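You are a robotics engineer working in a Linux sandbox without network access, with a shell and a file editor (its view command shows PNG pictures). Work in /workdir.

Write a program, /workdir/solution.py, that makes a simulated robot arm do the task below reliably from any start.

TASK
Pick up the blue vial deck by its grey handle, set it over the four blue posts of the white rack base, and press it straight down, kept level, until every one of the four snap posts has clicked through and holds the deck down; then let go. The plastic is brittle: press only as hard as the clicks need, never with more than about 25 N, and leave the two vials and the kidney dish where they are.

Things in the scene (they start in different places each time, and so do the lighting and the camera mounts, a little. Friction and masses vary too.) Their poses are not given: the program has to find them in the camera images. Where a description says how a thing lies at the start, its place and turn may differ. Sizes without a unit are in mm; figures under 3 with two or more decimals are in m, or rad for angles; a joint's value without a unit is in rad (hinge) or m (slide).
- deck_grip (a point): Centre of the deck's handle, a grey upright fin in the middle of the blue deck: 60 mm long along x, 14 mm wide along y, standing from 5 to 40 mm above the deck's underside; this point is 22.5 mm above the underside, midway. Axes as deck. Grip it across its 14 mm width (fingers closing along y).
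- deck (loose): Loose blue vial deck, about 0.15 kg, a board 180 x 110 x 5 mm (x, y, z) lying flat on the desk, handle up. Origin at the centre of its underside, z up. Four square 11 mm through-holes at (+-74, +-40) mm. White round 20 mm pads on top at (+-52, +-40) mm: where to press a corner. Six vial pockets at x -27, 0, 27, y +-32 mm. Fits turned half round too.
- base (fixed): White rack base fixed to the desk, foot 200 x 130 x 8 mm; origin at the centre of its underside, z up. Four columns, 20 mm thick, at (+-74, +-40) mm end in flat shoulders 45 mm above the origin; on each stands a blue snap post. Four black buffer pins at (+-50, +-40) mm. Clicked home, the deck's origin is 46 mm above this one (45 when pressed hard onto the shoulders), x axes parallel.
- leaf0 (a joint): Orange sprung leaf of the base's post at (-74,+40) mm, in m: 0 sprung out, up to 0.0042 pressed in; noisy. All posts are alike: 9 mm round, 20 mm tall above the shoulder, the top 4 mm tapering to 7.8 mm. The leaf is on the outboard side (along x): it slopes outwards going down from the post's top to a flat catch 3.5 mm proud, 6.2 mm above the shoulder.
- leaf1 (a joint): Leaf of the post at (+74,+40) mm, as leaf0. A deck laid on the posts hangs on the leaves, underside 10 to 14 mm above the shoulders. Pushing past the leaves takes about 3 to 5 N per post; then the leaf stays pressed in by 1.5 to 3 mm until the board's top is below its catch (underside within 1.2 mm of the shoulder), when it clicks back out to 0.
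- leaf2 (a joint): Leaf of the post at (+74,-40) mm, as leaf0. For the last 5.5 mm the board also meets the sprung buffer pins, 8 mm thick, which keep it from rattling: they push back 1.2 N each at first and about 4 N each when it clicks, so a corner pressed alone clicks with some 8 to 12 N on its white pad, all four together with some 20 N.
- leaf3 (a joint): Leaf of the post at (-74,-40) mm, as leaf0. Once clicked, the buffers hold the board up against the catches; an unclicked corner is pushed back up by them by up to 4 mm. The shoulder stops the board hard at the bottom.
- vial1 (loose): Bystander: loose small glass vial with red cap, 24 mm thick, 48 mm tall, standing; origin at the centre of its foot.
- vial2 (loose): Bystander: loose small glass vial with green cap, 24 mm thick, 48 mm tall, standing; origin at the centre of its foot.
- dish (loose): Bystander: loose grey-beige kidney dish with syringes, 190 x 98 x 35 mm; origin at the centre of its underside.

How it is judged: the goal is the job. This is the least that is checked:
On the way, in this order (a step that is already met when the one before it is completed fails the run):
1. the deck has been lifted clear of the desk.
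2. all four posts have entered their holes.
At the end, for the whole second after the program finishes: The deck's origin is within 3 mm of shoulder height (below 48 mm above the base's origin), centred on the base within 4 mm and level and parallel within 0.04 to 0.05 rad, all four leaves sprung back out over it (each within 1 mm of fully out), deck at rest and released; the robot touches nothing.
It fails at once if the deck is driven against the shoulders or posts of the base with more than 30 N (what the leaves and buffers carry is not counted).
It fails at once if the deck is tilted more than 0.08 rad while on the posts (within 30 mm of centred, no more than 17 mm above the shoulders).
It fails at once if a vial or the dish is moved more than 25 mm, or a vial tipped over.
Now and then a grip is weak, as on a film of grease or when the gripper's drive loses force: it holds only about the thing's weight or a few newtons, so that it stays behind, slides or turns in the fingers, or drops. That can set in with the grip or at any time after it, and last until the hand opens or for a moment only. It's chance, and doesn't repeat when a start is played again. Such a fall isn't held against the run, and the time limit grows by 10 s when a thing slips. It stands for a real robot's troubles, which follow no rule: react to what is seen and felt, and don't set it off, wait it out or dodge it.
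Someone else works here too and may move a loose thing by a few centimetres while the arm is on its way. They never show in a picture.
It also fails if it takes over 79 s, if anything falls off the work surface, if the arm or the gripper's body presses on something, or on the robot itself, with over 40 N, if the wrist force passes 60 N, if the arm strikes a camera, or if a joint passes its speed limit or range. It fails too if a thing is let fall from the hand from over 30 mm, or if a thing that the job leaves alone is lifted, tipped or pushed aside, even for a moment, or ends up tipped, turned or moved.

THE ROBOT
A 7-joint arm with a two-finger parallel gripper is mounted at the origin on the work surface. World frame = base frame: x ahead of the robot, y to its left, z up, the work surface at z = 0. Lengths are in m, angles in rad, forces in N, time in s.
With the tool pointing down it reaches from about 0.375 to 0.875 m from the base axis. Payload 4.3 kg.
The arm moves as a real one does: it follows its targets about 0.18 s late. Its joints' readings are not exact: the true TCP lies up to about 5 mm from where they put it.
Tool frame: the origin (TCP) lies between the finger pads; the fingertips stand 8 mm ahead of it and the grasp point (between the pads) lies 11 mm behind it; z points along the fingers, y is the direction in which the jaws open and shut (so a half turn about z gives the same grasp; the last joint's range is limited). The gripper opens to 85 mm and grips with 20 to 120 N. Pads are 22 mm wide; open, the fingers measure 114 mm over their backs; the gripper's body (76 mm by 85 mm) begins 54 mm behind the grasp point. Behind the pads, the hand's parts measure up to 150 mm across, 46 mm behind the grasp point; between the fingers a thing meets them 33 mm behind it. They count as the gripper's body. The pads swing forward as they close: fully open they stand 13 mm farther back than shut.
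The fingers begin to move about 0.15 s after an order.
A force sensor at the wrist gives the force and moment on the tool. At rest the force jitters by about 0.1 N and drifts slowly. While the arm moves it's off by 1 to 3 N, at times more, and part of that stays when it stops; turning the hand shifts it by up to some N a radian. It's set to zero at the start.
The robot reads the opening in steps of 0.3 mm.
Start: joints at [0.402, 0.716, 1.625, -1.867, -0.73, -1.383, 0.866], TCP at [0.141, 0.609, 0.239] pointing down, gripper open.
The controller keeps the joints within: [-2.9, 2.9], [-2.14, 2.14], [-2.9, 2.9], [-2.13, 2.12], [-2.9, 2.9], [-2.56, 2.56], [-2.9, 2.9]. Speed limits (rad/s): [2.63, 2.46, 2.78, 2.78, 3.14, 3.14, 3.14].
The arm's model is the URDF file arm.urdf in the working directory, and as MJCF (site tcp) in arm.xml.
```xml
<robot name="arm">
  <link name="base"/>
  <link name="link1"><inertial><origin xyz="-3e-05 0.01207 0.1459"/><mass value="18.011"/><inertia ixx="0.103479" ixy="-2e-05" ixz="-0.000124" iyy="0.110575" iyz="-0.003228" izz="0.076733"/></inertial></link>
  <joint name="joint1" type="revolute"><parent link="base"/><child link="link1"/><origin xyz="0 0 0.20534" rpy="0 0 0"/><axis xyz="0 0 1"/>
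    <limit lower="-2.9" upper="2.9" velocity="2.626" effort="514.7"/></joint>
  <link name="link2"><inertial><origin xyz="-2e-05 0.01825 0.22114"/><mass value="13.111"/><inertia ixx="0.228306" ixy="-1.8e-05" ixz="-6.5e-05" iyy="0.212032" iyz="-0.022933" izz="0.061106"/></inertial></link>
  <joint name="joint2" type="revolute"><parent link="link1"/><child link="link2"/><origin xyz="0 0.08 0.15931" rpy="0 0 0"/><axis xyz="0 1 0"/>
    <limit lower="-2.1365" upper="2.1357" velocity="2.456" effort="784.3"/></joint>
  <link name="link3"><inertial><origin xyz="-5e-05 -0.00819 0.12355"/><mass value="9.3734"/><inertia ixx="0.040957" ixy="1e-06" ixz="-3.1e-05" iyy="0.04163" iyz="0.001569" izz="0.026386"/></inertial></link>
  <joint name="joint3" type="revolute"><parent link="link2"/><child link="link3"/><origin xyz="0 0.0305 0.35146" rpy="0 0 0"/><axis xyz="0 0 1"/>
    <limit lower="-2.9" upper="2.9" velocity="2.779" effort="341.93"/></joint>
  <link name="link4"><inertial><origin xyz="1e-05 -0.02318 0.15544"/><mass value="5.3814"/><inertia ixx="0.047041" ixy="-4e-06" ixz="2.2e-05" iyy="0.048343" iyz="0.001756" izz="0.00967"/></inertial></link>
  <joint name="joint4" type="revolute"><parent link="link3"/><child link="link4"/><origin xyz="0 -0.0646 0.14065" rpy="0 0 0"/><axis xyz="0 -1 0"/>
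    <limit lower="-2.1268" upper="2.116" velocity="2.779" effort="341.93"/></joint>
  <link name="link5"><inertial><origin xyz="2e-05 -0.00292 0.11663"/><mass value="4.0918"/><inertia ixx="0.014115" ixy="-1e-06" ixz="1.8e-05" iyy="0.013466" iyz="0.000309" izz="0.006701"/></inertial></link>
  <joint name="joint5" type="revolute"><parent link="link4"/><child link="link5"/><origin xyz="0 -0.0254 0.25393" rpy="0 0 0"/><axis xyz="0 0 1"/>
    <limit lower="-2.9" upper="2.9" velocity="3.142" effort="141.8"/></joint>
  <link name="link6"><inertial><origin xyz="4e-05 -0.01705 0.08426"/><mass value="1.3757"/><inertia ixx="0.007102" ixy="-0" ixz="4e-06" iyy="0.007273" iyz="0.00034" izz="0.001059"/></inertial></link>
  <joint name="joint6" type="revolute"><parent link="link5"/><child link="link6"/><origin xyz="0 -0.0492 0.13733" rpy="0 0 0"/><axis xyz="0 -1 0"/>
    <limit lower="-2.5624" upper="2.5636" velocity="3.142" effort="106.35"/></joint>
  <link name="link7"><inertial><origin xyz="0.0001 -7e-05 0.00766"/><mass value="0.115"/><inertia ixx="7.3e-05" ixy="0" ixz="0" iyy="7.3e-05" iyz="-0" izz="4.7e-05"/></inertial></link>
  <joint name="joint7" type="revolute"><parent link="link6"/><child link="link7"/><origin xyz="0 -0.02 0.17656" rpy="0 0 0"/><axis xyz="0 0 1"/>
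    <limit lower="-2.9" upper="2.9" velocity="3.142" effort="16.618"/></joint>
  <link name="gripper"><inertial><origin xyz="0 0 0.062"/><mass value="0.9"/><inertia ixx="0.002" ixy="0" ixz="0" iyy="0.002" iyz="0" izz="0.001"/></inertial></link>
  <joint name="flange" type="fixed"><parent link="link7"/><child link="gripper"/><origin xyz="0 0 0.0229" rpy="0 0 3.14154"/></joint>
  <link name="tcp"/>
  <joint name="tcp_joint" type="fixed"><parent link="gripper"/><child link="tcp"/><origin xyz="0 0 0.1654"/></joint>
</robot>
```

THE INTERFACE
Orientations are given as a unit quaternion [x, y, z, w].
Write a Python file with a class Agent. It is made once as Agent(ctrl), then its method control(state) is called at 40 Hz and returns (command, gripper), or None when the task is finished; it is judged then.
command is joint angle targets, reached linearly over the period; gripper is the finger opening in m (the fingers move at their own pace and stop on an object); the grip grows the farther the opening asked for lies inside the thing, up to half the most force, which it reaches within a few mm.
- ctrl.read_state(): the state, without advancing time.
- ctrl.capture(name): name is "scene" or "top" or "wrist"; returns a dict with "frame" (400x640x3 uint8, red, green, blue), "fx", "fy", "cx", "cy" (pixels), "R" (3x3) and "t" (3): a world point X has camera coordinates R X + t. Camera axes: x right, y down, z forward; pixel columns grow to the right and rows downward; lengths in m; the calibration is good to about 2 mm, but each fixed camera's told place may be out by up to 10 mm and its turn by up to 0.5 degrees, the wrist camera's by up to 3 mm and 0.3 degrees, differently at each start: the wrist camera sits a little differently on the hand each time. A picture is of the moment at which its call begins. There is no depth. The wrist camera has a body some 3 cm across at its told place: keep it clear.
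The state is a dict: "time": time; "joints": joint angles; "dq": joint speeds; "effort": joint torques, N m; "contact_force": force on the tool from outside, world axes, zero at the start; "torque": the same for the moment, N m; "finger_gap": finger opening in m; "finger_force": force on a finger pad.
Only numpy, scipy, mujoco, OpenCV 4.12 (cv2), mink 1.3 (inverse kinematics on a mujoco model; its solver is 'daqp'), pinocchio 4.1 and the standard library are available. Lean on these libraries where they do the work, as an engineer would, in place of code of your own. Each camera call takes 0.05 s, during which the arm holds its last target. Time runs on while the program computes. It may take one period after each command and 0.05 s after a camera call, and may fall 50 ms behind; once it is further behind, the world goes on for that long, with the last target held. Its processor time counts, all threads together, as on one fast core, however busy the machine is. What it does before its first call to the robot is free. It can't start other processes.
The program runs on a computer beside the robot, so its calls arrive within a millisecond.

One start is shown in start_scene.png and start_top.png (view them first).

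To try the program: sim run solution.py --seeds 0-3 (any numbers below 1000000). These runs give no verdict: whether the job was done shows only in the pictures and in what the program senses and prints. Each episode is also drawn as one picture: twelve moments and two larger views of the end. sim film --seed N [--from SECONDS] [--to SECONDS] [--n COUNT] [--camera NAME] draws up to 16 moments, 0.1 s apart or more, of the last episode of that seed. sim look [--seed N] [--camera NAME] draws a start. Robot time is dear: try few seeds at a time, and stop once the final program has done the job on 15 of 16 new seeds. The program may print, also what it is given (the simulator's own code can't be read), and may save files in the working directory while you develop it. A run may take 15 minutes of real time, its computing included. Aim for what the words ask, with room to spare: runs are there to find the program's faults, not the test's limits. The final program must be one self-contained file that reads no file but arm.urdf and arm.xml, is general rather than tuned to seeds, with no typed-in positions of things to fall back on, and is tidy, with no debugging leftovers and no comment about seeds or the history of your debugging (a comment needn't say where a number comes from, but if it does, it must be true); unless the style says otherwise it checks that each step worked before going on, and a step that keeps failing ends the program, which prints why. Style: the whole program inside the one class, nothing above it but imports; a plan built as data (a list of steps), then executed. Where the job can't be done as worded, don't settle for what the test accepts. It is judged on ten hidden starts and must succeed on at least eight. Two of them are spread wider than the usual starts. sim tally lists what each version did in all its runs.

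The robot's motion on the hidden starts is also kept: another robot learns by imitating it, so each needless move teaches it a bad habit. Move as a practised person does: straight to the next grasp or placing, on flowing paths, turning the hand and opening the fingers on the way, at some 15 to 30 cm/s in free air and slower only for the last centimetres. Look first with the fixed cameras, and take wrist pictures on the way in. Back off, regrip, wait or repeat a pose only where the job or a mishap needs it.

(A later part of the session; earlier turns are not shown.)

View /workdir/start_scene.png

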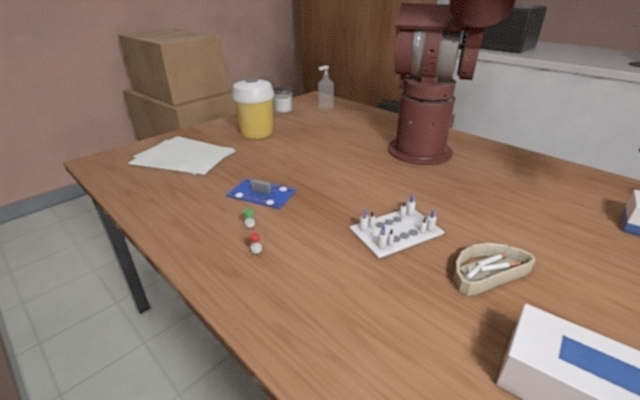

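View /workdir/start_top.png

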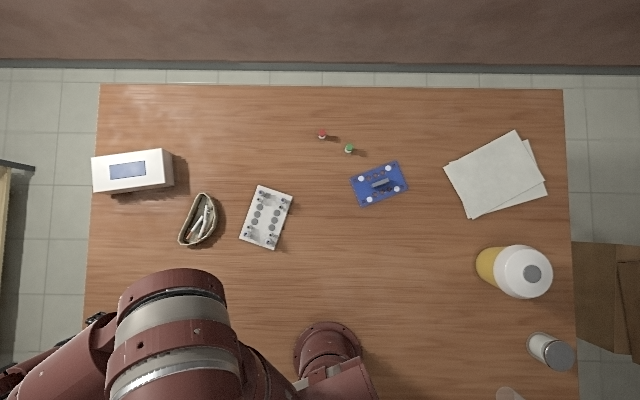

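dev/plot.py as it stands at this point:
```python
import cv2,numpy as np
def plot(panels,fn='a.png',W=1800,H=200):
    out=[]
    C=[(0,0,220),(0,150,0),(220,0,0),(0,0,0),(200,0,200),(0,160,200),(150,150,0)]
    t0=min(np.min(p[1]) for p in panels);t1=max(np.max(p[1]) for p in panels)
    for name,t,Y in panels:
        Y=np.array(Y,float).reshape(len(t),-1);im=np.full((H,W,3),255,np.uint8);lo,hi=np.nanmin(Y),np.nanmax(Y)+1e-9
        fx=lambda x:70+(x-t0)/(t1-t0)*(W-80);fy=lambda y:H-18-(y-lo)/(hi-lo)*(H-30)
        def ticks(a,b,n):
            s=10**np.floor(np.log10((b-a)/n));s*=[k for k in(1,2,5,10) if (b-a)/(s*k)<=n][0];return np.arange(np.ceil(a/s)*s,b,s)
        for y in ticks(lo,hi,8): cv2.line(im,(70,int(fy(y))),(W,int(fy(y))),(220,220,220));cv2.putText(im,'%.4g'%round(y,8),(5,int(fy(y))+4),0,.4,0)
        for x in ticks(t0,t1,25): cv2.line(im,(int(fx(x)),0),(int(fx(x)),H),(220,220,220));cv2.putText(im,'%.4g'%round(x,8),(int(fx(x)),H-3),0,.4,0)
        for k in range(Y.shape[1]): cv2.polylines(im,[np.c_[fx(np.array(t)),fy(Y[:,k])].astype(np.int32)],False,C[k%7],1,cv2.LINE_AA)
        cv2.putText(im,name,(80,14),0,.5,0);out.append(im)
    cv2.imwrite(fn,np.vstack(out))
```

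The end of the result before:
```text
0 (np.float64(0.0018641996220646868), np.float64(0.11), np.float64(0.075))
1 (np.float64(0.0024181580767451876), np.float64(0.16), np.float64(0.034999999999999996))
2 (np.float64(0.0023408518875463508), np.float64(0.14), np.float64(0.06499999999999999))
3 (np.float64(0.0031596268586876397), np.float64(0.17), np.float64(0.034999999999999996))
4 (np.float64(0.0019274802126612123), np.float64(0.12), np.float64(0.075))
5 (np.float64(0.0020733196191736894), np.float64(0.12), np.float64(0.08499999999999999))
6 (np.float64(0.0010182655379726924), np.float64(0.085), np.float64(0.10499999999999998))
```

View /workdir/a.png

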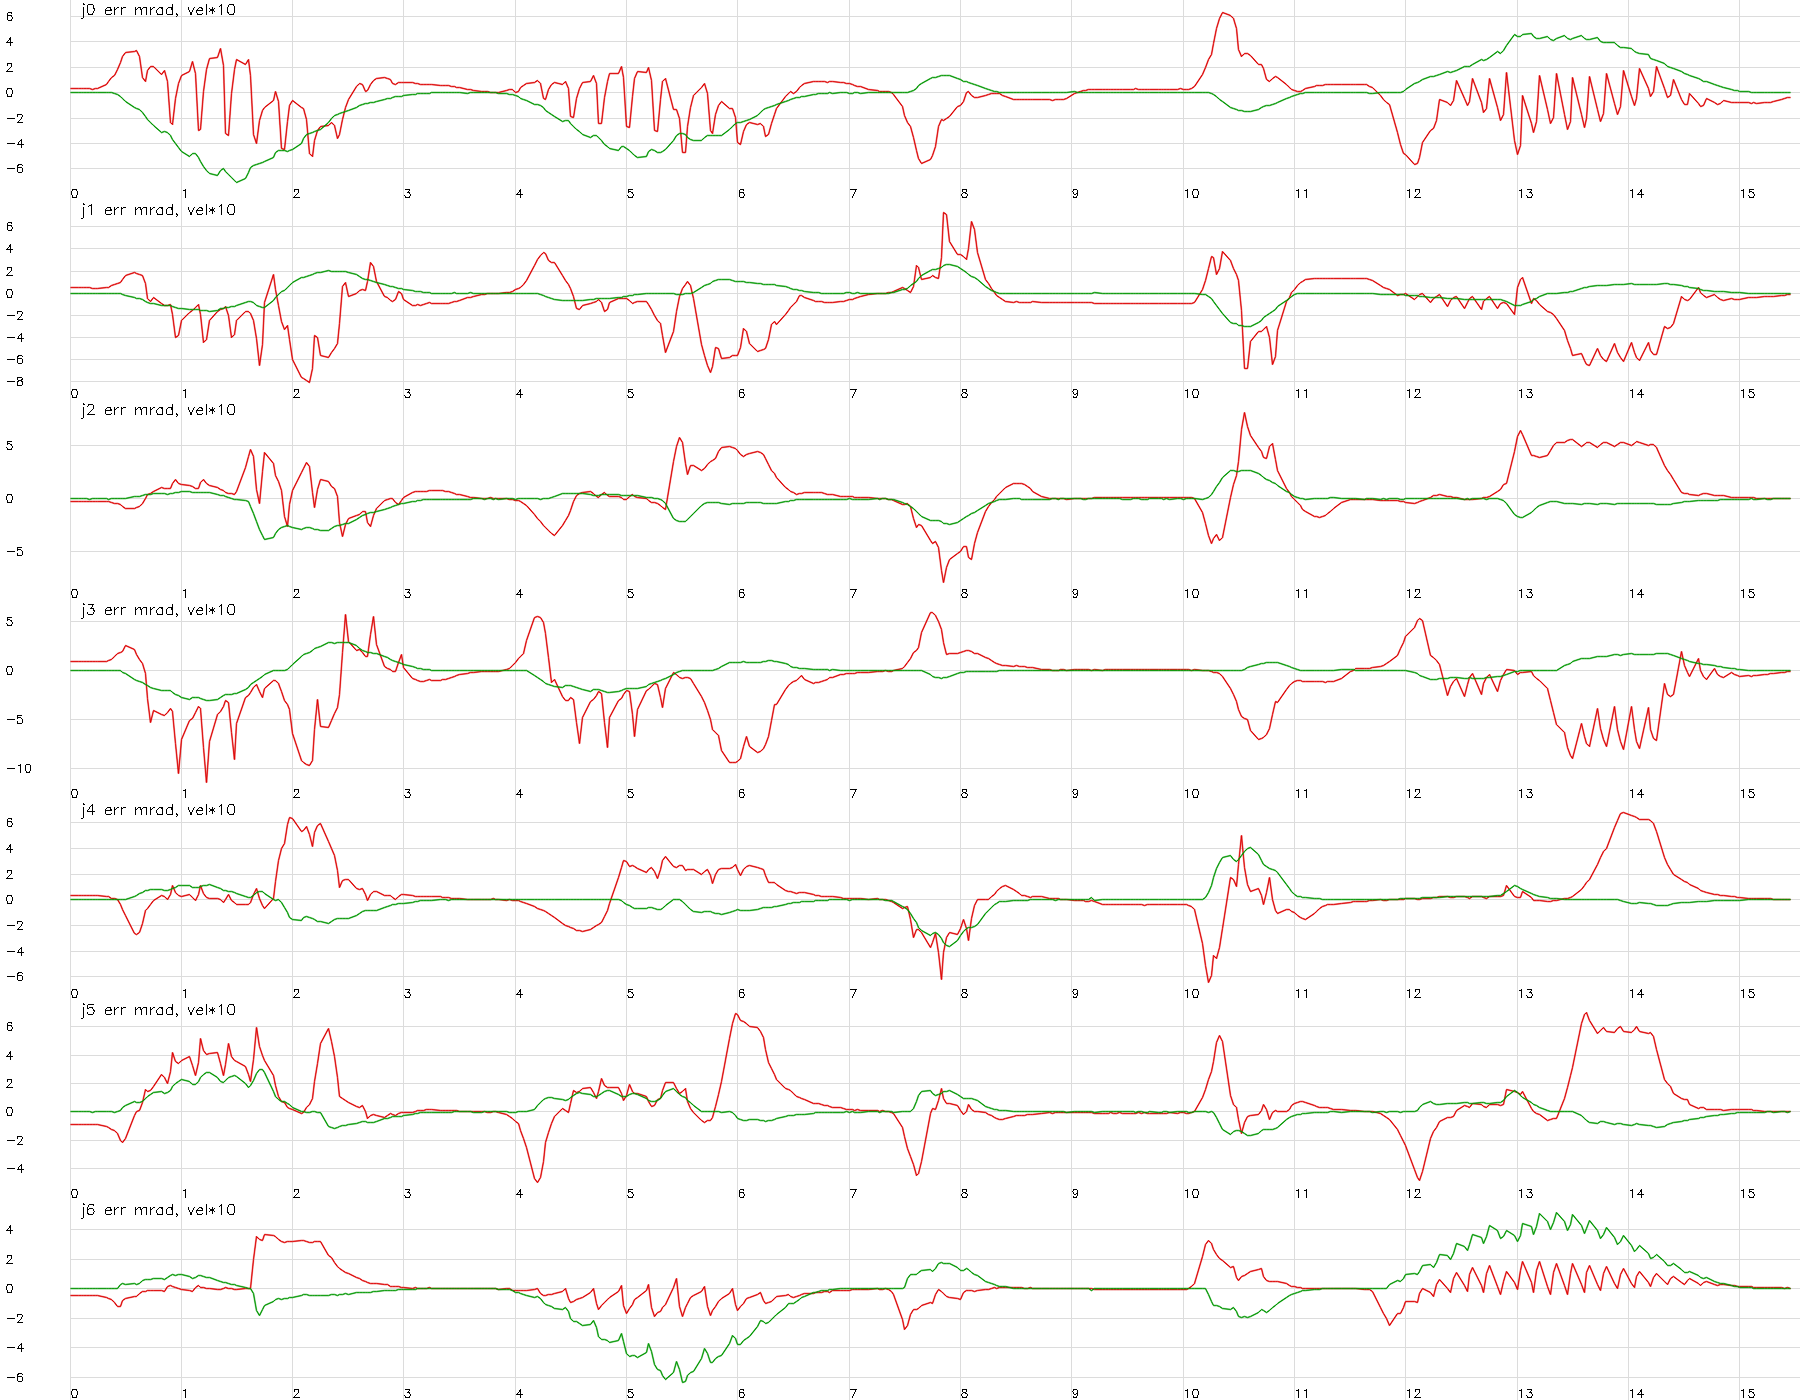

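```bash
cd /workdir; cat > dev/an3.py <<'E'
import pickle,numpy as np
np.set_printoptions(precision=3,suppress=True,linewidth=200)
log,fr=pickle.load(open('dev/p1.pkl','rb'))
for l in log[::12]: print('%.2f'%l[0]['time'],l[2][0])
for l in log[255:330:3]: print('%.2f'%l[0]['time'],(l[2][0]-l[0]['joints'])*1e3,l[0]['effort'])
E
python3 dev/an3.py
```

```text
0.00 [ 0.401  0.716  1.625 -1.868 -0.73  -1.382  0.866]
0.40 [ 0.387  0.711  1.627 -1.878 -0.726 -1.375  0.871]
0.75 [ 0.274  0.673  1.645 -1.952 -0.697 -1.32   0.899]
1.15 [ 0.077  0.62   1.666 -2.054 -0.66  -1.235  0.927]
1.50 [-0.176  0.573  1.623 -2.126 -0.639 -1.138  0.915]
1.90 [-0.336  0.593  1.52  -2.102 -0.672 -1.111  0.888]
2.25 [-0.434  0.662  1.415 -2.008 -0.733 -1.137  0.872]
2.65 [-0.465  0.704  1.365 -1.941 -0.763 -1.16   0.865]
3.00 [-0.472  0.716  1.352 -1.921 -0.77  -1.167  0.863]
3.40 [-0.472  0.716  1.352 -1.921 -0.77  -1.167  0.863]
3.80 [-0.473  0.715  1.353 -1.922 -0.77  -1.167  0.862]
4.20 [-0.516  0.705  1.359 -1.953 -0.768 -1.148  0.831]
4.55 [-0.621  0.687  1.372 -2.017 -0.768 -1.108  0.752]
4.95 [-0.802  0.675  1.387 -2.098 -0.783 -1.057  0.594]
5.30 [-0.951  0.672  1.351 -2.127 -0.798 -1.015  0.397]
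5.70 [-1.092  0.706  1.322 -2.112 -0.835 -1.013  0.198]
6.05 [-1.166  0.74   1.309 -2.085 -0.863 -1.029  0.086]
6.45 [-1.194  0.755  1.303 -2.07  -0.874 -1.038  0.039]
6.80 [-1.195  0.756  1.303 -2.069 -0.875 -1.039  0.038]
7.25 [-1.195  0.756  1.303 -2.069 -0.875 -1.039  0.038]
7.60 [-1.171  0.802  1.258 -2.082 -0.941 -1.009  0.072]
8.00 [-1.134  0.882  1.181 -2.091 -1.054 -0.964  0.128]
8.35 [-1.131  0.888  1.176 -2.091 -1.062 -0.961  0.131]
8.80 [-1.131  0.888  1.176 -2.091 -1.062 -0.961  0.131]
9.15 [-1.131  0.888  1.176 -2.091 -1.062 -0.961  0.131]
9.55 [-1.131  0.888  1.176 -2.091 -1.062 -0.961  0.131]
9.95 [-1.131  0.887  1.177 -2.091 -1.061 -0.961  0.131]
10.30 [-1.156  0.832  1.228 -2.087 -0.984 -0.99   0.094]
10.70 [-1.2    0.745  1.313 -2.066 -0.86  -1.046  0.029]
11.05 [-1.204  0.739  1.319 -2.064 -0.851 -1.05   0.025]
11.50 [-1.203  0.739  1.319 -2.064 -0.851 -1.05   0.025]
11.95 [-1.188  0.733  1.319 -2.073 -0.849 -1.043  0.052]
12.40 [-1.117  0.713  1.32  -2.104 -0.839 -1.019  0.161]
12.85 [-0.961  0.678  1.288 -2.127 -0.813 -0.977  0.333]
13.30 [-0.764  0.676  1.263 -2.109 -0.805 -0.973  0.545]
13.75 [-0.579  0.705  1.242 -2.047 -0.812 -1.006  0.726]
14.20 [-0.452  0.739  1.225 -1.978 -0.822 -1.044  0.834]
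14.65 [-0.402  0.755  1.219 -1.946 -0.827 -1.062  0.873]
15.10 [-0.399  0.756  1.218 -1.943 -0.828 -1.064  0.876]
8.07 [ 11.006  20.309 -20.552  -3.461 -34.729  14.656  17.694] [  18.571 -111.21    13.166   -4.778   -8.556    5.815    0.627]
8.15 [  6.311  10.54  -11.829  -2.475 -20.773   8.585  10.582] [  15.226 -120.122   13.818   -5.681   -6.559    4.874    0.629]
8.28 [ 1.452  1.516 -2.963 -1.07  -5.207  2.625  3.382] [  14.859 -114.781   13.142   -4.87    -4.965    4.975    0.63 ]
8.35 [ 0.617  0.804 -1.632 -0.611 -2.766  1.523  1.59 ] [ 18.972 -98.788   7.922  -5.128  -7.172   5.387   0.639]
8.47 [ 0.623  0.814 -1.61  -0.425 -1.122  0.53   0.46 ] [ 21.562 -98.17    2.348  -6.378  -7.674   5.385   0.65 ]
8.55 [ 0.569  0.819 -1.483 -0.405 -0.499  0.331  0.202] [ 22.455 -96.335   1.269  -6.594  -7.52    5.421   0.663]
8.62 [ 0.586  0.808 -0.976 -0.265 -0.256  0.227  0.081] [ 23.546 -94.016   3.156  -6.433  -7.697   5.449   0.664]
8.80 [ 0.566  0.821 -0.03  -0.061 -0.106  0.083  0.031] [ 26.41  -87.877   4.339  -6.145  -7.797   5.478   0.663]
8.88 [ 0.544  0.821 -0.037 -0.045 -0.061  0.073 -0.026] [ 27.697 -85.15    4.159  -6.268  -7.784   5.466   0.652]
8.95 [ 0.448  0.818  0.007 -0.042 -0.027  0.047  0.007] [ 24.87  -82.399   4.108  -6.321  -7.785   5.481   0.662]
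9.07 [-0.101  0.827 -0.014 -0.058  0.096  0.027  0.026] [ 22.533 -77.804   4.025  -6.452  -7.522   5.53    0.656]
9.15 [-0.243  0.794 -0.029 -0.065  0.119  0.032  0.015] [ 22.83  -75.037   3.963  -6.506  -7.536   5.531   0.659]
9.28 [-0.286  0.939 -0.13  -0.043  0.381  0.082  0.071] [ 23.282 -73.796   3.941  -6.529  -6.943   5.555   0.666]
9.35 [-0.263  0.927 -0.109 -0.076  0.407  0.068  0.07 ] [ 23.293 -73.793   3.937  -6.532  -6.951   5.551   0.657]
9.43 [-0.266  0.916 -0.16  -0.086  0.404  0.077  0.055] [ 23.291 -73.798   3.935  -6.528  -6.946   5.549   0.662]
9.55 [-0.276  0.937 -0.145 -0.086  0.393  0.101  0.085] [ 23.284 -73.798   3.939  -6.539  -6.945   5.545   0.66 ]
9.62 [-0.283  0.932 -0.17  -0.088  0.388  0.094  0.08 ] [ 23.289 -73.791   3.945  -6.528  -6.942   5.557   0.664]
9.70 [-0.257  0.907 -0.142 -0.083  0.398  0.085  0.054] [ 23.291 -73.796   3.944  -6.536  -6.948   5.547   0.662]
9.82 [-0.268  0.915 -0.165 -0.079  0.381  0.084  0.08 ] [ 23.295 -73.792   3.943  -6.528  -6.939   5.556   0.668]
9.95 [-0.502  0.358  0.39  -0.046  1.184 -0.19  -0.324] [ 23.294 -73.806   3.946  -6.541  -6.943   5.559   0.653]
10.03 [-2.045 -3.191  3.625  0.029  6.123 -1.958 -2.665] [ 22.203 -77.282   4.977  -6.516  -6.477   5.429   0.637]
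10.10 [ -9.118 -19.357  18.663   0.844  28.76  -10.21  -13.526] [  14.904 -101.145   12.53    -6.271   -2.778    4.479    0.393]
10.22 [-16.189 -34.344  33.232   2.195  49.966 -18.643 -24.001] [ -18.936 -180.17    45.075   -4.459   12.207   -0.825   -0.897]
10.30 [-24.2   -48.586  46.892   4.499  66.128 -28.741 -30.233] [ -48.8   -230.474   64.78     0.329   15.207   -9.189   -0.689]
10.43 [-30.688 -58.358  53.914  10.639  74.673 -33.068 -37.562] [ -35.466 -171.044   37.524   18.214    3.958   -4.865   -0.615]
```

```bash
cd /workdir; cat > dev/an4.py <<'E'
import pickle,numpy as np,mujoco
from scipy.optimize import least_squares
from scipy.spatial.transform import Rotation as Ro
from scipy.signal import lfilter
np.set_printoptions(precision=2,suppress=True,linewidth=200)
m=mujoco.MjModel.from_xml_path('arm.xml');D=mujoco.MjData(m)
def ik(p,q3,q0):
    def f(x):
        D.qpos[:]=np.insert(x,2,q3);mujoco.mj_kinematics(m,D)
        return np.r_[D.site_xpos[0]-p,Ro.from_matrix(D.site_xmat[0].reshape(3,3)@np.diag([1,-1,-1])).as_rotvec()]
    r=least_squares(f,q0);return np.insert(r.x,2,q3),r.cost<1e-9
for r in(.375,.45,.55,.75,.85):
  for q3 in (1.6,1.2,.8,.4,0,-.4):
    print(r,q3,*[ik([r,0,z],q3,[-.4*q3,.7,-1.9,-.5*q3,-1.1,.5*q3]) for z in(.02,.12)])
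log,fr=pickle.load(open('dev/p1.pkl','rb'))
from plot import plot
t=np.array([l[0]['time'] for l in log]);E=[]
for l in log:
    D.qpos[:]=l[0]['joints'];mujoco.mj_forward(m,D);E.append(l[0]['effort']-D.qfrc_bias)
E=np.array(E);print(np.median(abs(E),0))
E
python3 dev/an4.py
```

```text
0.375 1.6 (array([-1.05,  0.86,  1.6 , -2.75, -1.23, -0.94,  1.6 ]), np.True_) (array([-1.07,  0.26,  1.6 , -2.65, -0.51, -0.56,  0.98]), np.True_)
0.375 1.2 (array([-0.86,  0.66,  1.2 , -2.7 , -1.34, -0.63,  1.54]), np.True_) (array([-0.81,  0.23,  1.2 , -2.59, -0.44, -0.51,  0.77]), np.True_)
0.375 0.8 (array([-0.61,  0.57,  0.8 , -2.64, -1.37, -0.41,  1.46]), np.True_) (array([-0.52,  0.24,  0.8 , -2.5 , -0.36, -0.5 ,  0.59]), np.True_)
0.375 0.4 (array([-0.3 ,  0.55,  0.4 , -2.55, -1.19, -0.22,  1.23]), np.True_) (array([-0.2 ,  0.28,  0.4 , -2.38, -0.23, -0.51,  0.39]), np.True_)
0.375 0 (array([ 0.13,  0.62,  0.  , -2.3 , -0.  , -0.23,  0.13]), np.True_) (array([ 0.13,  0.37,  0.  , -2.25,  0.  , -0.52,  0.13]), np.True_)
0.375 -0.4 (array([ 0.39,  0.77, -0.4 , -2.1 ,  0.73, -0.42, -0.59]), np.True_) (array([ 0.44,  0.51, -0.4 , -2.11,  0.35, -0.58, -0.21]), np.True_)
0.45 1.6 (array([-1.03,  1.  ,  1.6 , -2.55, -1.21, -1.12,  1.44]), np.True_) (array([-1.06,  0.51,  1.6 , -2.48, -0.73, -0.83,  1.09]), np.True_)
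0.45 1.2 (array([-0.84,  0.73,  1.2 , -2.5 , -1.19, -0.73,  1.33]), np.True_) (array([-0.81,  0.38,  1.2 , -2.41, -0.59, -0.67,  0.84]), np.True_)
0.45 0.8 (array([-0.56,  0.61,  0.8 , -2.43, -1.06, -0.49,  1.14]), np.True_) (array([-0.52,  0.36,  0.8 , -2.32, -0.44, -0.62,  0.61]), np.True_)
0.45 0.4 (array([-0.23,  0.6 ,  0.4 , -2.3 , -0.68, -0.35,  0.76]), np.True_) (array([-0.21,  0.39,  0.4 , -2.2 , -0.26, -0.6 ,  0.38]), np.True_)
0.45 0 (array([ 0.11,  0.67,  0.  , -2.1 , -0.  , -0.37,  0.11]), np.True_) (array([ 0.11,  0.47,  0.  , -2.06,  0.  , -0.62,  0.11]), np.True_)
0.45 -0.4 (array([ 0.37,  0.83, -0.4 , -1.92,  0.61, -0.52, -0.46]), np.True_) (array([ 0.39,  0.61, -0.4 , -1.91,  0.36, -0.69, -0.22]), np.True_)
0.55 1.6 (array([-0.98,  1.17,  1.6 , -2.27, -1.24, -1.34,  1.26]), np.True_) (array([-0.99,  0.8 ,  1.6 , -2.21, -0.9 , -1.16,  1.09]), np.True_)
0.55 1.2 (array([-0.79,  0.85,  1.2 , -2.22, -1.1 , -0.91,  1.12]), np.True_) (array([-0.78,  0.58,  1.2 , -2.15, -0.72, -0.9 ,  0.85]), np.True_)
0.55 0.8 (array([-0.52,  0.72,  0.8 , -2.13, -0.87, -0.66,  0.89]), np.True_) (array([-0.51,  0.51,  0.8 , -2.05, -0.52, -0.79,  0.61]), np.True_)
0.55 0.4 (array([-0.21,  0.7 ,  0.4 , -2.  , -0.5 , -0.54,  0.54]), np.True_) (array([-0.21,  0.53,  0.4 , -1.93, -0.29, -0.75,  0.36]), np.True_)
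0.55 0 (array([ 0.09,  0.77,  0.  , -1.82, -0.  , -0.55,  0.09]), np.True_) (array([ 0.09,  0.6 ,  0.  , -1.78,  0.  , -0.76,  0.09]), np.True_)
0.55 -0.4 (array([ 0.33,  0.92, -0.4 , -1.65,  0.52, -0.68, -0.34]), np.True_) (array([ 0.34,  0.75, -0.4 , -1.64,  0.37, -0.83, -0.21]), np.True_)
0.75 1.6 (array([-0.74,  1.37,  1.6 , -1.61, -1.37, -1.59,  0.87]), np.True_) (array([-0.74,  1.17,  1.6 , -1.57, -1.17, -1.6 ,  0.84]), np.True_)
0.75 1.2 (array([-0.61,  1.11,  1.2 , -1.55, -1.08, -1.25,  0.77]), np.True_) (array([-0.6 ,  0.95,  1.2 , -1.5 , -0.9 , -1.32,  0.69]), np.True_)
0.75 0.8 (array([-0.39,  0.98,  0.8 , -1.45, -0.77, -1.04,  0.58]), np.True_) (array([-0.38,  0.85,  0.8 , -1.39, -0.63, -1.16,  0.49]), np.True_)
0.75 0.4 (array([-0.15,  0.97,  0.4 , -1.3 , -0.41, -0.95,  0.33]), np.True_) (array([-0.15,  0.86,  0.4 , -1.24, -0.34, -1.11,  0.28]), np.True_)
0.75 0 (array([ 0.06,  1.05,  0.  , -1.13,  0.  , -0.96,  0.07]), np.True_) (array([ 0.06,  0.94,  0.  , -1.09, -0.  , -1.12,  0.07]), np.True_)
0.75 -0.4 (array([ 0.22,  1.19, -0.4 , -0.98,  0.43, -1.05, -0.16]), np.True_) (array([ 0.22,  1.07, -0.4 , -0.95,  0.38, -1.19, -0.13]), np.True_)
0.85 1.6 (array([-0.54,  1.42,  1.6 , -1.12, -1.45, -1.66,  0.59]), np.True_) (array([-0.52,  1.28,  1.6 , -1.06, -1.33, -1.74,  0.57]), np.True_)
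0.85 1.2 (array([-0.43,  1.25,  1.2 , -1.06, -1.1 , -1.43,  0.53]), np.True_) (array([-0.41,  1.13,  1.2 , -0.99, -1.  , -1.53,  0.48]), np.True_)
0.85 0.8 (array([-0.26,  1.18,  0.8 , -0.92, -0.76, -1.29,  0.38]), np.True_) (array([-0.24,  1.08,  0.8 , -0.85, -0.69, -1.42,  0.34]), np.True_)
0.85 0.4 (array([-0.08,  1.2 ,  0.4 , -0.74, -0.39, -1.25,  0.21]), np.True_) (array([-0.06,  1.11,  0.4 , -0.67, -0.36, -1.4 ,  0.18]), np.True_)
0.85 0 (array([ 0.06,  1.3 ,  0.  , -0.56,  0.  , -1.28,  0.06]), np.True_) (array([ 0.06,  1.21,  0.  , -0.49, -0.  , -1.44,  0.06]), np.True_)
0.85 -0.4 (array([ 0.12,  1.41, -0.4 , -0.43,  0.41, -1.33, -0.05]), np.True_) (array([ 0.11,  1.32, -0.4 , -0.36,  0.39, -1.48, -0.03]), np.True_)
[23.17 27.48 13.06 20.25  6.32  5.43  0.66]
```

```bash
cd /workdir; cat > dev/vis.py <<'E'
import pickle,cv2,numpy as np,time
from scipy.spatial.transform import Rotation as Ro
from scipy.optimize import least_squares
np.set_printoptions(precision=2,suppress=True,linewidth=200)
def pose(p,rv=(0,0,0)):
    T=np.eye(4);T[:3,:3]=Ro.from_rotvec(rv).as_matrix();T[:3,3]=p;return T
def ring(x,y,r,n,sgn=1):
    a=np.arange(n)*2*np.pi/n;d=np.c_[np.cos(a),np.sin(a)];return np.c_[[x,y]+r*d,sgn*d]
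def box(x,y,hx,hy,step,sgn=1):
    o=[]
    for s in(-1,1):
        o+=[(x+u,y+s*hy,0,s*sgn) for u in np.linspace(-hx+3,hx-3,int(2*hx/step))]
        o+=[(x+s*hx,y+u,s*sgn,0) for u in np.linspace(-hy+3,hy-3,int(2*hy/step))]
    return np.array(o)
def tag(a,*k): return np.c_[a,np.tile(k,(len(a),1))]
Q=[(-1,1),(1,1),(1,-1),(-1,-1)]
# x y nx ny ztop zbottom channel group
DECK=np.vstack([tag(box(0,0,90,55,5),5,0,0,0)]+[tag(ring(52*a,40*b,10,20,-1),5.4,5.4,0,1) for a,b in Q]+[tag(box(74*a,40*b,5.5,5.5,3,-1),5,0,0,2) for a,b in Q]+[tag(ring(x,y,9,12,-1),5,0,0,3) for x in(-27,0,27) for y in(-32,32)])
BASE=np.vstack([tag(box(0,0,100,65,5),8,np.nan,1,4)]+[tag(ring(x,y,12,12,-1),9,9,1,5) for x in(-27,0,27) for y in(-32,32)]+[tag(ring(74*a,40*b,3.9,24),65,np.nan,0,6) for a,b in Q])
def chans(c):
    f=c['frame'].astype(np.float32);return np.dstack([f[...,2]-f[...,0],f[...,2]])
def proj(c,X): return X[:,:2]/X[:,2:]*[c['fx'],c['fy']]+[c['cx'],c['cy']]
def match(c,ch,M,T,reach):
    eye=np.linalg.inv(T)[:3,3]*1e3
    z=np.where(((eye[:2]-M[:,:2])*M[:,2:4]).sum(1)>0,M[:,5],M[:,4]);k=np.isfinite(z);M=M[k];X=np.c_[M[:,:2],z[k]]*1e-3
    P=X@T[:3,:3].T+T[:3,3];uv=proj(c,P);tg=proj(c,P+np.c_[-M[:,3],M[:,2]]@T[:3,:2].T*1e-4)-uv
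    n=np.c_[-tg[:,1],tg[:,0]];n/=np.linalg.norm(n,axis=1)[:,None]
    s=np.arange(-reach-3,reach+3.1,.5);g=(uv[:,None]+s[:,None]*n[:,None]).astype(np.float32)
    pr=cv2.remap(ch,g[...,0],g[...,1],cv2.INTER_LINEAR,borderValue=(np.nan,)*2)[np.arange(len(M)),:,M[:,6].astype(int)]
    d=np.nan_to_num(pr[:,:-4]-pr[:,4:]);i=d[:,4:-4].argmax(1)+4;r=np.arange(len(M))
    w=np.clip(d[r[:,None],i[:,None]+np.arange(-4,5)]-.3*d[r,i][:,None],0,None)+1e-9
    off=s[i+2]+.5*(w*np.arange(-4,5)).sum(1)/w.sum(1)
    ok=(d[r,i]>12)&np.isfinite(pr[r,i-4]+pr[r,i+8])
    return X[ok],n[ok],(uv+off[:,None]*n)[ok],M[ok]
def fit(c,ch,M,T):
    for reach in(16,12,6,3,3):
        X,n,m,Mk=match(c,ch,M,T,reach)
        f=lambda x:np.r_[((proj(c,X@(T@pose(x[:3],x[3:]))[:3,:3].T+(T@pose(x[:3],x[3:]))[:3,3])-m)*n).sum(1),x[2:5]*(1e3 if reach>8 else 1)]
        r=least_squares(f,np.zeros(6),loss='cauchy',f_scale=reach/6);T=T@pose(r.x[:3],r.x[3:])
    return T,(X,n,m,Mk),r.fun[:-3]
log,fr=pickle.load(open('dev/p1.pkl','rb'))
obs=[];ims=[]
for name,M,W,I in(('base',BASE,pose([.59,.21,0],[0,0,.35]),list(range(8,20))+[61,62,63,64,65,66,67]),('deck',DECK,pose([.556,-.231,0],[0,0,.56]),list(range(23,37)))):
  for i in I:
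    c=fr[i][2];C=np.eye(4);C[:3,:3]=c['R'];C[:3,3]=c['t'];ch=chans(c)
    dark=(c['frame'].max(2)<100).astype(np.uint8);dark[:225]=0;ch[cv2.dilate(dark,np.ones((15,15)))>0]=np.nan
    if i>40: ch[80:,218:460]=np.nan
    T,o,res=fit(c,ch,M,C@W);W=np.linalg.inv(C)@T
    print(name,i,W[:3,3]*1e3,Ro.from_matrix(W[:3,:3]).as_euler('xyz')*1e3,len(res),np.median(abs(res)).round(2),np.array([np.median(res[o[3][:,7]==g]) for g in np.unique(o[3][:,7])]))
    obs.append((c,T,o,i))
    if i in(9,65,29,36):
        im=cv2.resize(c['frame'][...,::-1],None,fx=3,fy=3,interpolation=cv2.INTER_CUBIC)
        for p,n,e in zip(o[2],o[1],res): a=p*3+1;cv2.circle(im,tuple(a.round().astype(int)),2,(0,255,0),-1);cv2.line(im,tuple(a.round().astype(int)),tuple((a+n*e*20).round().astype(int)),(0,0,255))
        x=int(np.clip(o[2][:,0].mean()*3-450,0,1020));ims.append(im[:950,x:x+900])
cv2.imwrite('a.png',np.vstack([np.hstack(ims[:2]),np.hstack(ims[2:])]))
obs=[o for o in obs if o[3] in(8,9,14,18,19,62,63,64,65,23,24,25,29,32,33,36)]
def F(x):
    R=[]
    for j,(c,T,(X,n,m,Mk),i) in enumerate(obs):
        g=Mk[:,7].astype(int);y=x[23+6*j:29+6*j];T=T@pose(y[:3]*1e-3,y[3:]*1e-3)
        Y=X+np.c_[Mk[:,2:4]*x[2+g][:,None],x[9+g]]*1e-3;P=Y@T[:3,:3].T+T[:3,3];u=P[:,:2]/P[:,2:]
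        u=u*(1+x[0]*.01*(u*u).sum(1))[:,None]*c['fx']*(1+x[1]*.01)+[c['cx'],c['cy']]
        R.append(((u-m)*n).sum(1)+x[16+g])
    return np.concatenate(R+[x[[2,6,9,13]]*50,x[16:23]*3,x[2:16]*.1])
r=least_squares(F,np.zeros(23+6*len(obs)),loss='soft_l1',f_scale=.2,max_nfev=40)
print('k1%,f%',r.x[:2],'grow',r.x[2:9],'dz',r.x[9:16],'px',r.x[16:23],np.median(abs(r.fun)))
for j,(c,T,o,i) in enumerate(obs):
    y=r.x[23+6*j:29+6*j];C=np.eye(4);C[:3,:3]=c['R'];C[:3,3]=c['t'];W=np.linalg.inv(C)@T@pose(y[:3]*1e-3,y[3:]*1e-3);print(i,W[:3,3]*1e3,Ro.from_matrix(W[:3,:3]).as_euler('xyz')*1e3)
E
python3 dev/vis.py
```

View /workdir/a.png

```text
base 8 [574.64 217.65  21.9 ] [-51.25  12.77 332.11] 48 0.18 [-0.02 -0.13 -0.23]
base 9 [576.9  214.92  33.11] [-63.55  53.41 332.69] 49 0.14 [ 0.05  0.11 -1.05]
base 10 [581.21 205.91  42.58] [ -7.07  38.1  341.01] 76 0.26 [ 0.07 -1.78  0.04]
base 11 [586.13 200.46  30.68] [-14.43  29.89 345.26] 86 0.19 [ 0.06  0.84 -0.24]
base 12 [592.81 191.4   -1.43] [  6.23   4.78 351.16] 184 0.26 [0.04 0.44 0.47]
base 13 [592.89 191.42  -1.65] [  3.61   3.91 351.07] 183 0.23 [0.02 0.55 0.46]
base 14 [592.91 191.44  -1.74] [  1.3    4.46 351.16] 182 0.22 [0.02 0.6  0.47]
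base 15 [592.84 191.44  -1.6 ] [  0.58   5.88 350.72] 185 0.24 [0.04 0.56 0.48]
base 16 [592.83 191.46  -1.5 ] [  2.32   6.29 350.83] 181 0.26 [0.06 0.51 0.46]
base 17 [592.87 191.5   -1.77] [ -2.32   2.38 349.95] 182 0.22 [0.01 0.44 0.62]
base 18 [592.82 191.48  -1.6 ] [ -2.08   0.09 349.42] 193 0.21 [-0.    0.37  0.44]
base 19 [592.87 191.56  -1.39] [ -0.79  -0.14 348.09] 208 0.2 [0.01 0.39 0.16]
base 61 [590.65 195.71  -6.27] [ 12.19   6.27 349.43] 104 0.4 [0.02 1.57 0.04]
base 62 [593.49 191.73  -1.18] [  2.75   5.46 348.31] 142 0.32 [0.08 1.48 0.01]
base 63 [592.75 192.13  -1.82] [ -7.49   8.45 352.72] 89 0.39 [0.04 0.98 0.  ]
base 64 [592.97 191.44  -1.44] [  1.14  31.36 364.13] 77 0.17 [0.04 1.27 0.04]
base 65 [592.85 191.48  -1.68] [  0.36   6.17 348.14] 100 0.24 [0.17 1.75 0.03]
base 66 [593.22 191.62  -2.23] [ -0.93  -0.27 347.54] 100 0.11 [0.02 0.07]
base 67 [593.38 191.59  -2.81] [ -1.36  -1.   348.59] 64 0.1 [-0.01  0.1 ]
deck 23 [ 547.39 -239.89   -1.31] [ -1.96   3.8  548.28] 160 0.11 [ 0.01  0.35  0.48 -0.04]
deck 24 [ 547.62 -239.13   -0.37] [ -2.1    8.04 547.13] 198 0.1 [-0.02  0.33  0.4  -0.12]
deck 25 [ 547.85 -238.95   -0.2 ] [  0.43   6.35 547.67] 225 0.09 [-0.02  0.37  0.39 -0.07]
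deck 26 [ 547.95 -238.93   -0.2 ] [ -1.06   6.39 548.61] 206 0.1 [-0.02  0.4   0.17 -0.05]
deck 27 [ 547.96 -238.88   -0.05] [ -1.48   8.34 548.48] 207 0.09 [-0.02  0.34  0.4  -0.05]
deck 28 [ 547.96 -238.88   -0.01] [ -1.46   8.31 548.33] 209 0.09 [-0.02  0.39  0.41 -0.05]
deck 29 [ 547.96 -238.89   -0.05] [ -3.56   8.52 548.68] 205 0.1 [-0.03  0.36  0.41 -0.05]
deck 30 [ 547.96 -238.9     0.01] [ -1.15   7.29 548.8 ] 203 0.09 [-0.03  0.39  0.36 -0.05]
deck 31 [ 548.03 -238.89   -0.01] [  1.47   6.83 548.44] 208 0.1 [-0.01  0.36  0.41 -0.05]
deck 32 [ 548.2  -239.08   -0.2 ] [  5.8    2.15 548.97] 177 0.14 [-0.02  0.39  0.5   0.07]
deck 33 [ 548.35 -239.18   -0.29] [  4.78   0.52 548.83] 155 0.27 [0.   0.42 0.68 0.35]
deck 34 [ 548.35 -239.17   -0.14] [  3.48   3.72 548.15] 152 0.15 [0.01 0.39 0.8  0.14]
deck 35 [ 548.35 -239.18   -0.08] [  4.88   4.28 548.19] 153 0.21 [0.   0.4  0.67 0.09]
deck 36 [ 548.37 -239.17   -0.11] [  4.16   4.25 548.31] 153 0.15 [0.01 0.39 0.7  0.1 ]
k1%,f% [1.75 1.29] grow [-0.   -0.05 -0.33 -0.38  0.   -1.17  0.02] dz [-0.   -0.05  0.15  0.11 -0.    2.11  0.88] px [ 0.05 -0.26  0.02  0.52 -0.23  0.65 -0.6 ] 0.139352523996127
8 [574.12 218.15  14.95] [  4.4   39.19 338.2 ]
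9 [576.17 214.3   28.8 ] [-57.82  65.12 329.7 ]
14 [591.83 191.27  -4.87] [  0.86   6.46 350.02]
18 [591.81 191.04  -4.83] [ -1.93   5.92 349.94]
19 [591.71 190.87  -5.03] [ -2.47   7.61 350.  ]
62 [591.45 191.47  -7.65] [ -6.41  11.12 349.49]
63 [591.38 191.02  -6.68] [  0.03  26.69 358.16]
64 [591.27 191.05  -6.39] [  4.09  34.55 360.83]
65 [591.91 190.8   -4.89] [ -1.33  12.3  350.94]
23 [ 546.32 -240.49   -5.68] [ 11.22   3.8  545.79]
24 [ 546.74 -239.64   -4.3 ] [  6.71   4.02 546.28]
25 [ 547.04 -239.41   -3.81] [  6.25   3.36 547.03]
29 [ 547.16 -239.34   -3.57] [ -0.6    5.97 547.77]
32 [ 547.49 -239.4    -3.11] [  6.74   2.09 547.66]
33 [ 547.75 -239.44   -2.86] [  8.65  -0.45 547.47]
36 [ 547.82 -239.44   -2.7 ] [  7.68   1.64 547.53]
```

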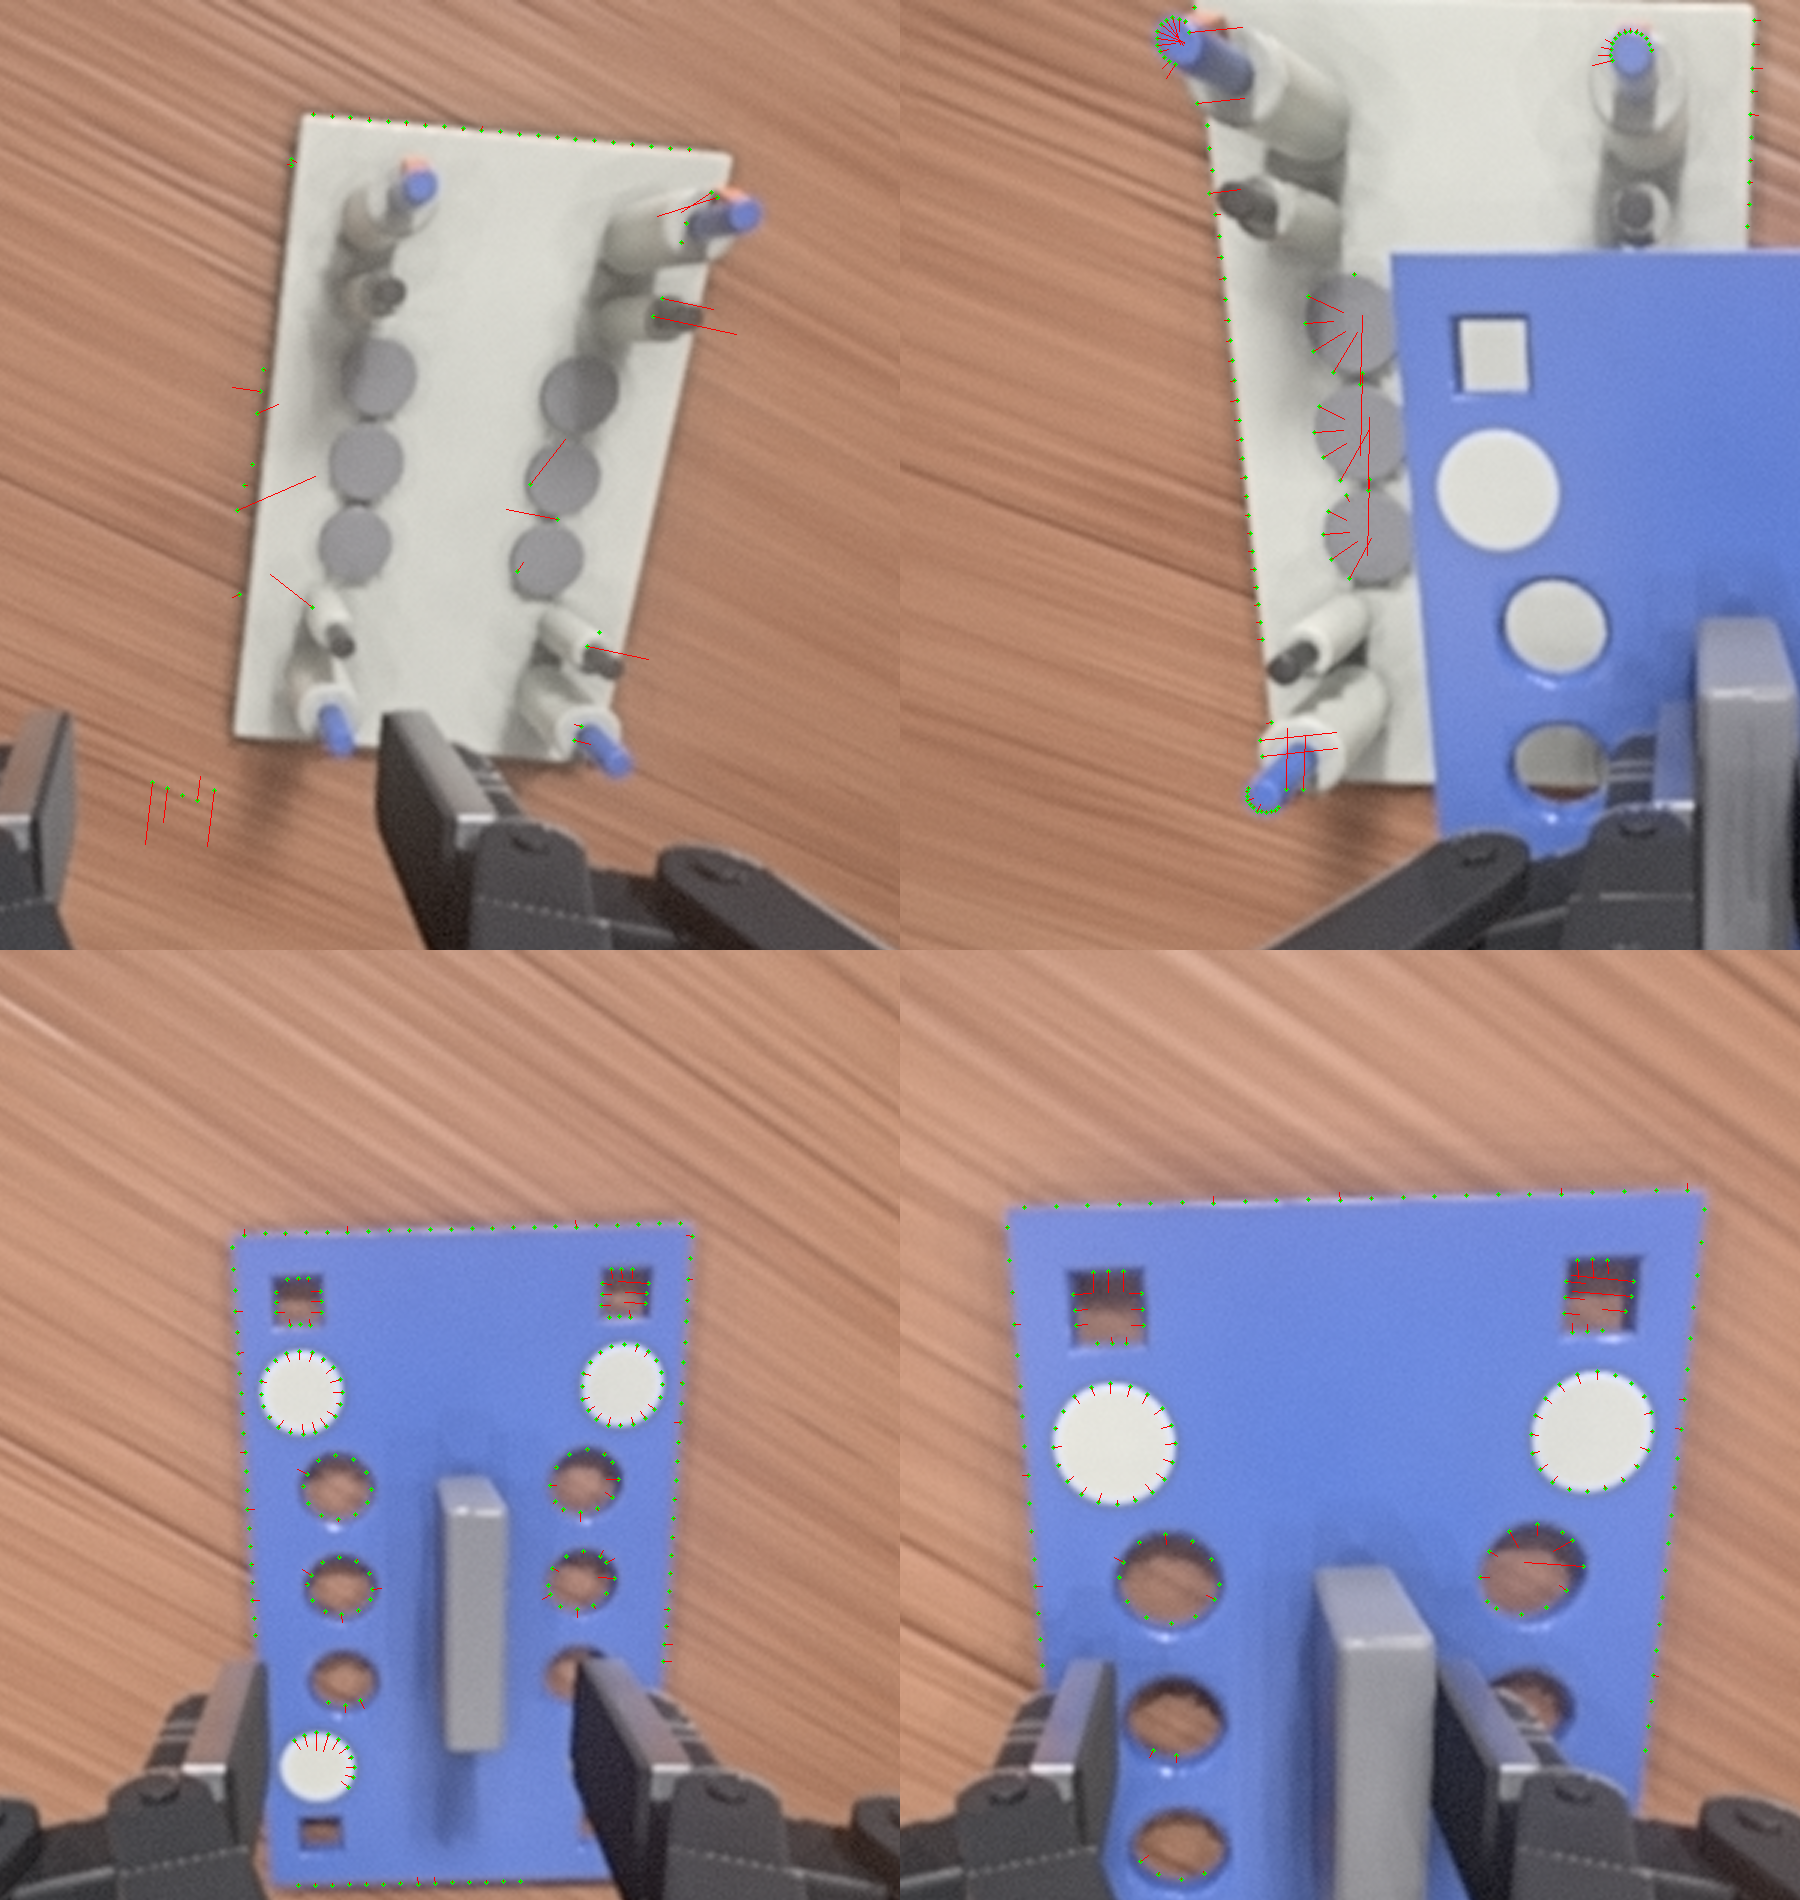

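```bash
cd /workdir; sed -i 's/ring(x,y,12,12,-1),9,9/ring(x,y,13,12,-1),11,11/; s/pose(\[.59,.21,0\]/pose([.593,.1915,0]/; s/pose(\[.556,-.231,0\]/pose([.548,-.239,0]/; s/in(16,12,6,3,3)/in(6,3,3)/' dev/vis.py; sed -i 's/,11,11,1,5/,np.nan,11,1,5/' dev/vis.py; python3 dev/vis.py
```

```text
base 8 [592.17 190.52  -0.23] [  2.02   7.21 350.29] 141 0.23 [-0.07 -0.37 -0.01]
base 9 [592.65 190.79  -1.17] [  2.29   1.55 354.  ] 142 0.23 [-0.08 -0.61  0.15]
base 10 [593.02 191.06  -2.41] [ -2.4   -2.31 351.06] 160 0.16 [ 0.03 -0.21  0.12]
base 11 [592.96 191.37  -1.93] [  4.31   1.28 350.73] 158 0.18 [-0.02  0.15  0.36]
base 12 [592.97 191.44  -1.99] [  2.     3.47 350.94] 155 0.15 [-0.04 -0.02  0.43]
base 13 [593.01 191.46  -2.17] [ -0.46   3.19 350.62] 155 0.15 [-0.07  0.04  0.49]
base 14 [593.01 191.46  -2.17] [  0.82   2.36 350.84] 155 0.16 [-0.05  0.03  0.45]
base 15 [592.97 191.46  -1.98] [  1.26   5.29 350.5 ] 158 0.17 [-0.04 -0.17  0.42]
base 16 [593.04 191.49  -2.19] [  1.69   3.35 350.65] 154 0.12 [-0.05 -0.23  0.46]
base 17 [593.04 191.55  -2.24] [ -1.23   3.32 350.12] 155 0.16 [-0.05 -0.08  0.52]
base 18 [592.88 191.52  -1.87] [ -1.53  -0.4  349.42] 167 0.21 [-0.06  0.37  0.47]
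base 19 [592.89 191.5   -1.41] [ -1.15  -0.25 347.83] 181 0.19 [ 0.02 -0.49  0.06]
base 61 [592.49 193.21  -3.61] [  9.13  10.43 344.83] 76 0.27 [ 0.03 -0.15 -0.12]
base 62 [593.14 191.89  -1.95] [  7.45   6.81 344.76] 113 0.3 [-0.   -0.32 -0.08]
base 63 [592.7  191.01  -1.43] [ 10.65  34.39 360.58] 74 0.38 [-0.04 -0.17 -0.09]
base 64 [591.87 191.96  -2.9 ] [ -0.26  24.19 358.35] 60 0.1 [-0.03 -0.08  0.05]
base 65 [592.7  191.36  -1.82] [  1.17  10.22 349.44] 98 0.13 [ 0.04 -0.53  0.  ]
base 66 [593.22 191.62  -2.23] [ -0.92  -0.28 347.48] 100 0.11 [0.02 0.06]
base 67 [593.39 191.58  -2.85] [ -1.09  -1.13 348.64] 64 0.1 [-0.02  0.1 ]
deck 23 [ 547.38 -239.91   -1.33] [ -2.52   4.93 548.2 ] 160 0.11 [ 0.01  0.37  0.47 -0.05]
deck 24 [ 547.64 -239.12   -0.32] [ -1.04   7.7  547.11] 198 0.1 [-0.03  0.39  0.4  -0.11]
deck 25 [ 547.85 -238.95   -0.14] [  1.39   6.06 547.68] 225 0.09 [-0.02  0.4   0.38 -0.05]
deck 26 [ 547.95 -238.93   -0.16] [  0.02   6.26 548.51] 206 0.1 [-0.02  0.4   0.23 -0.05]
deck 27 [ 547.97 -238.88   -0.  ] [ -1.1    8.08 548.32] 207 0.09 [-0.    0.37  0.4  -0.05]
deck 28 [ 547.96 -238.86   -0.  ] [ -2.23   8.43 548.02] 209 0.1 [-0.02  0.39  0.36 -0.06]
deck 29 [ 547.96 -238.88   -0.05] [ -2.99   8.22 548.56] 205 0.09 [-0.02  0.38  0.4  -0.04]
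deck 30 [ 547.97 -238.9     0.02] [ -2.24   7.58 548.82] 203 0.09 [-0.02  0.38  0.39 -0.05]
deck 31 [ 548.03 -238.91   -0.02] [  1.84   6.66 548.66] 208 0.11 [-0.02  0.31  0.42 -0.05]
deck 32 [ 548.2  -239.07   -0.21] [  5.11   2.48 549.1 ] 177 0.12 [-0.01  0.36  0.5   0.06]
deck 33 [ 548.36 -239.18   -0.29] [  4.65   0.22 548.82] 155 0.17 [0.01 0.41 0.74 0.12]
deck 34 [ 548.35 -239.18   -0.13] [  3.51   3.75 548.37] 152 0.14 [0.01 0.39 0.81 0.14]
deck 35 [ 548.36 -239.18   -0.06] [  5.02   4.49 548.2 ] 153 0.14 [0.01 0.41 0.65 0.07]
deck 36 [ 548.35 -239.17   -0.1 ] [  4.22   4.67 548.18] 153 0.24 [-0.    0.41  0.67  0.08]
k1%,f% [1.77 2.  ] grow [-0.   -0.03 -0.32 -0.42 -0.    0.06  0.42] dz [-0.   -0.04  0.2   0.18  0.   -0.8  -0.02] px [ 0.05 -0.3   0.02  0.56 -0.45  0.11 -1.21] 0.12979053198169593
8 [590.32 189.24  -7.74] [ 13.67  16.75 346.66]
9 [590.59 190.6   -5.87] [ 12.23   9.1  350.61]
14 [591.47 191.24  -5.93] [  2.55   5.03 349.72]
18 [591.48 190.86  -5.93] [ -2.56   5.75 350.18]
19 [591.3  190.44  -5.59] [ -7.49   8.79 350.09]
62 [591.4  190.96  -7.97] [-12.07  11.29 349.7 ]
63 [591.14 190.42  -6.89] [ -7.9   28.55 359.2 ]
64 [591.04 190.56  -6.59] [ -5.43  27.12 356.67]
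65 [591.54 190.41  -5.49] [ -4.5   15.53 351.79]
23 [ 545.89 -240.72   -7.5 ] [ 11.01   3.64 545.64]
24 [ 546.37 -239.85   -6.01] [  8.2    2.23 546.21]
25 [ 546.67 -239.63   -5.43] [  7.57   1.77 547.14]
29 [ 546.79 -239.55   -5.18] [  0.65   4.29 547.74]
32 [ 547.2  -239.56   -4.49] [  6.38   0.9  547.73]
33 [ 547.5  -239.58   -4.04] [  8.49  -2.37 547.35]
36 [ 547.56 -239.58   -3.86] [  8.     0.04 547.31]
```

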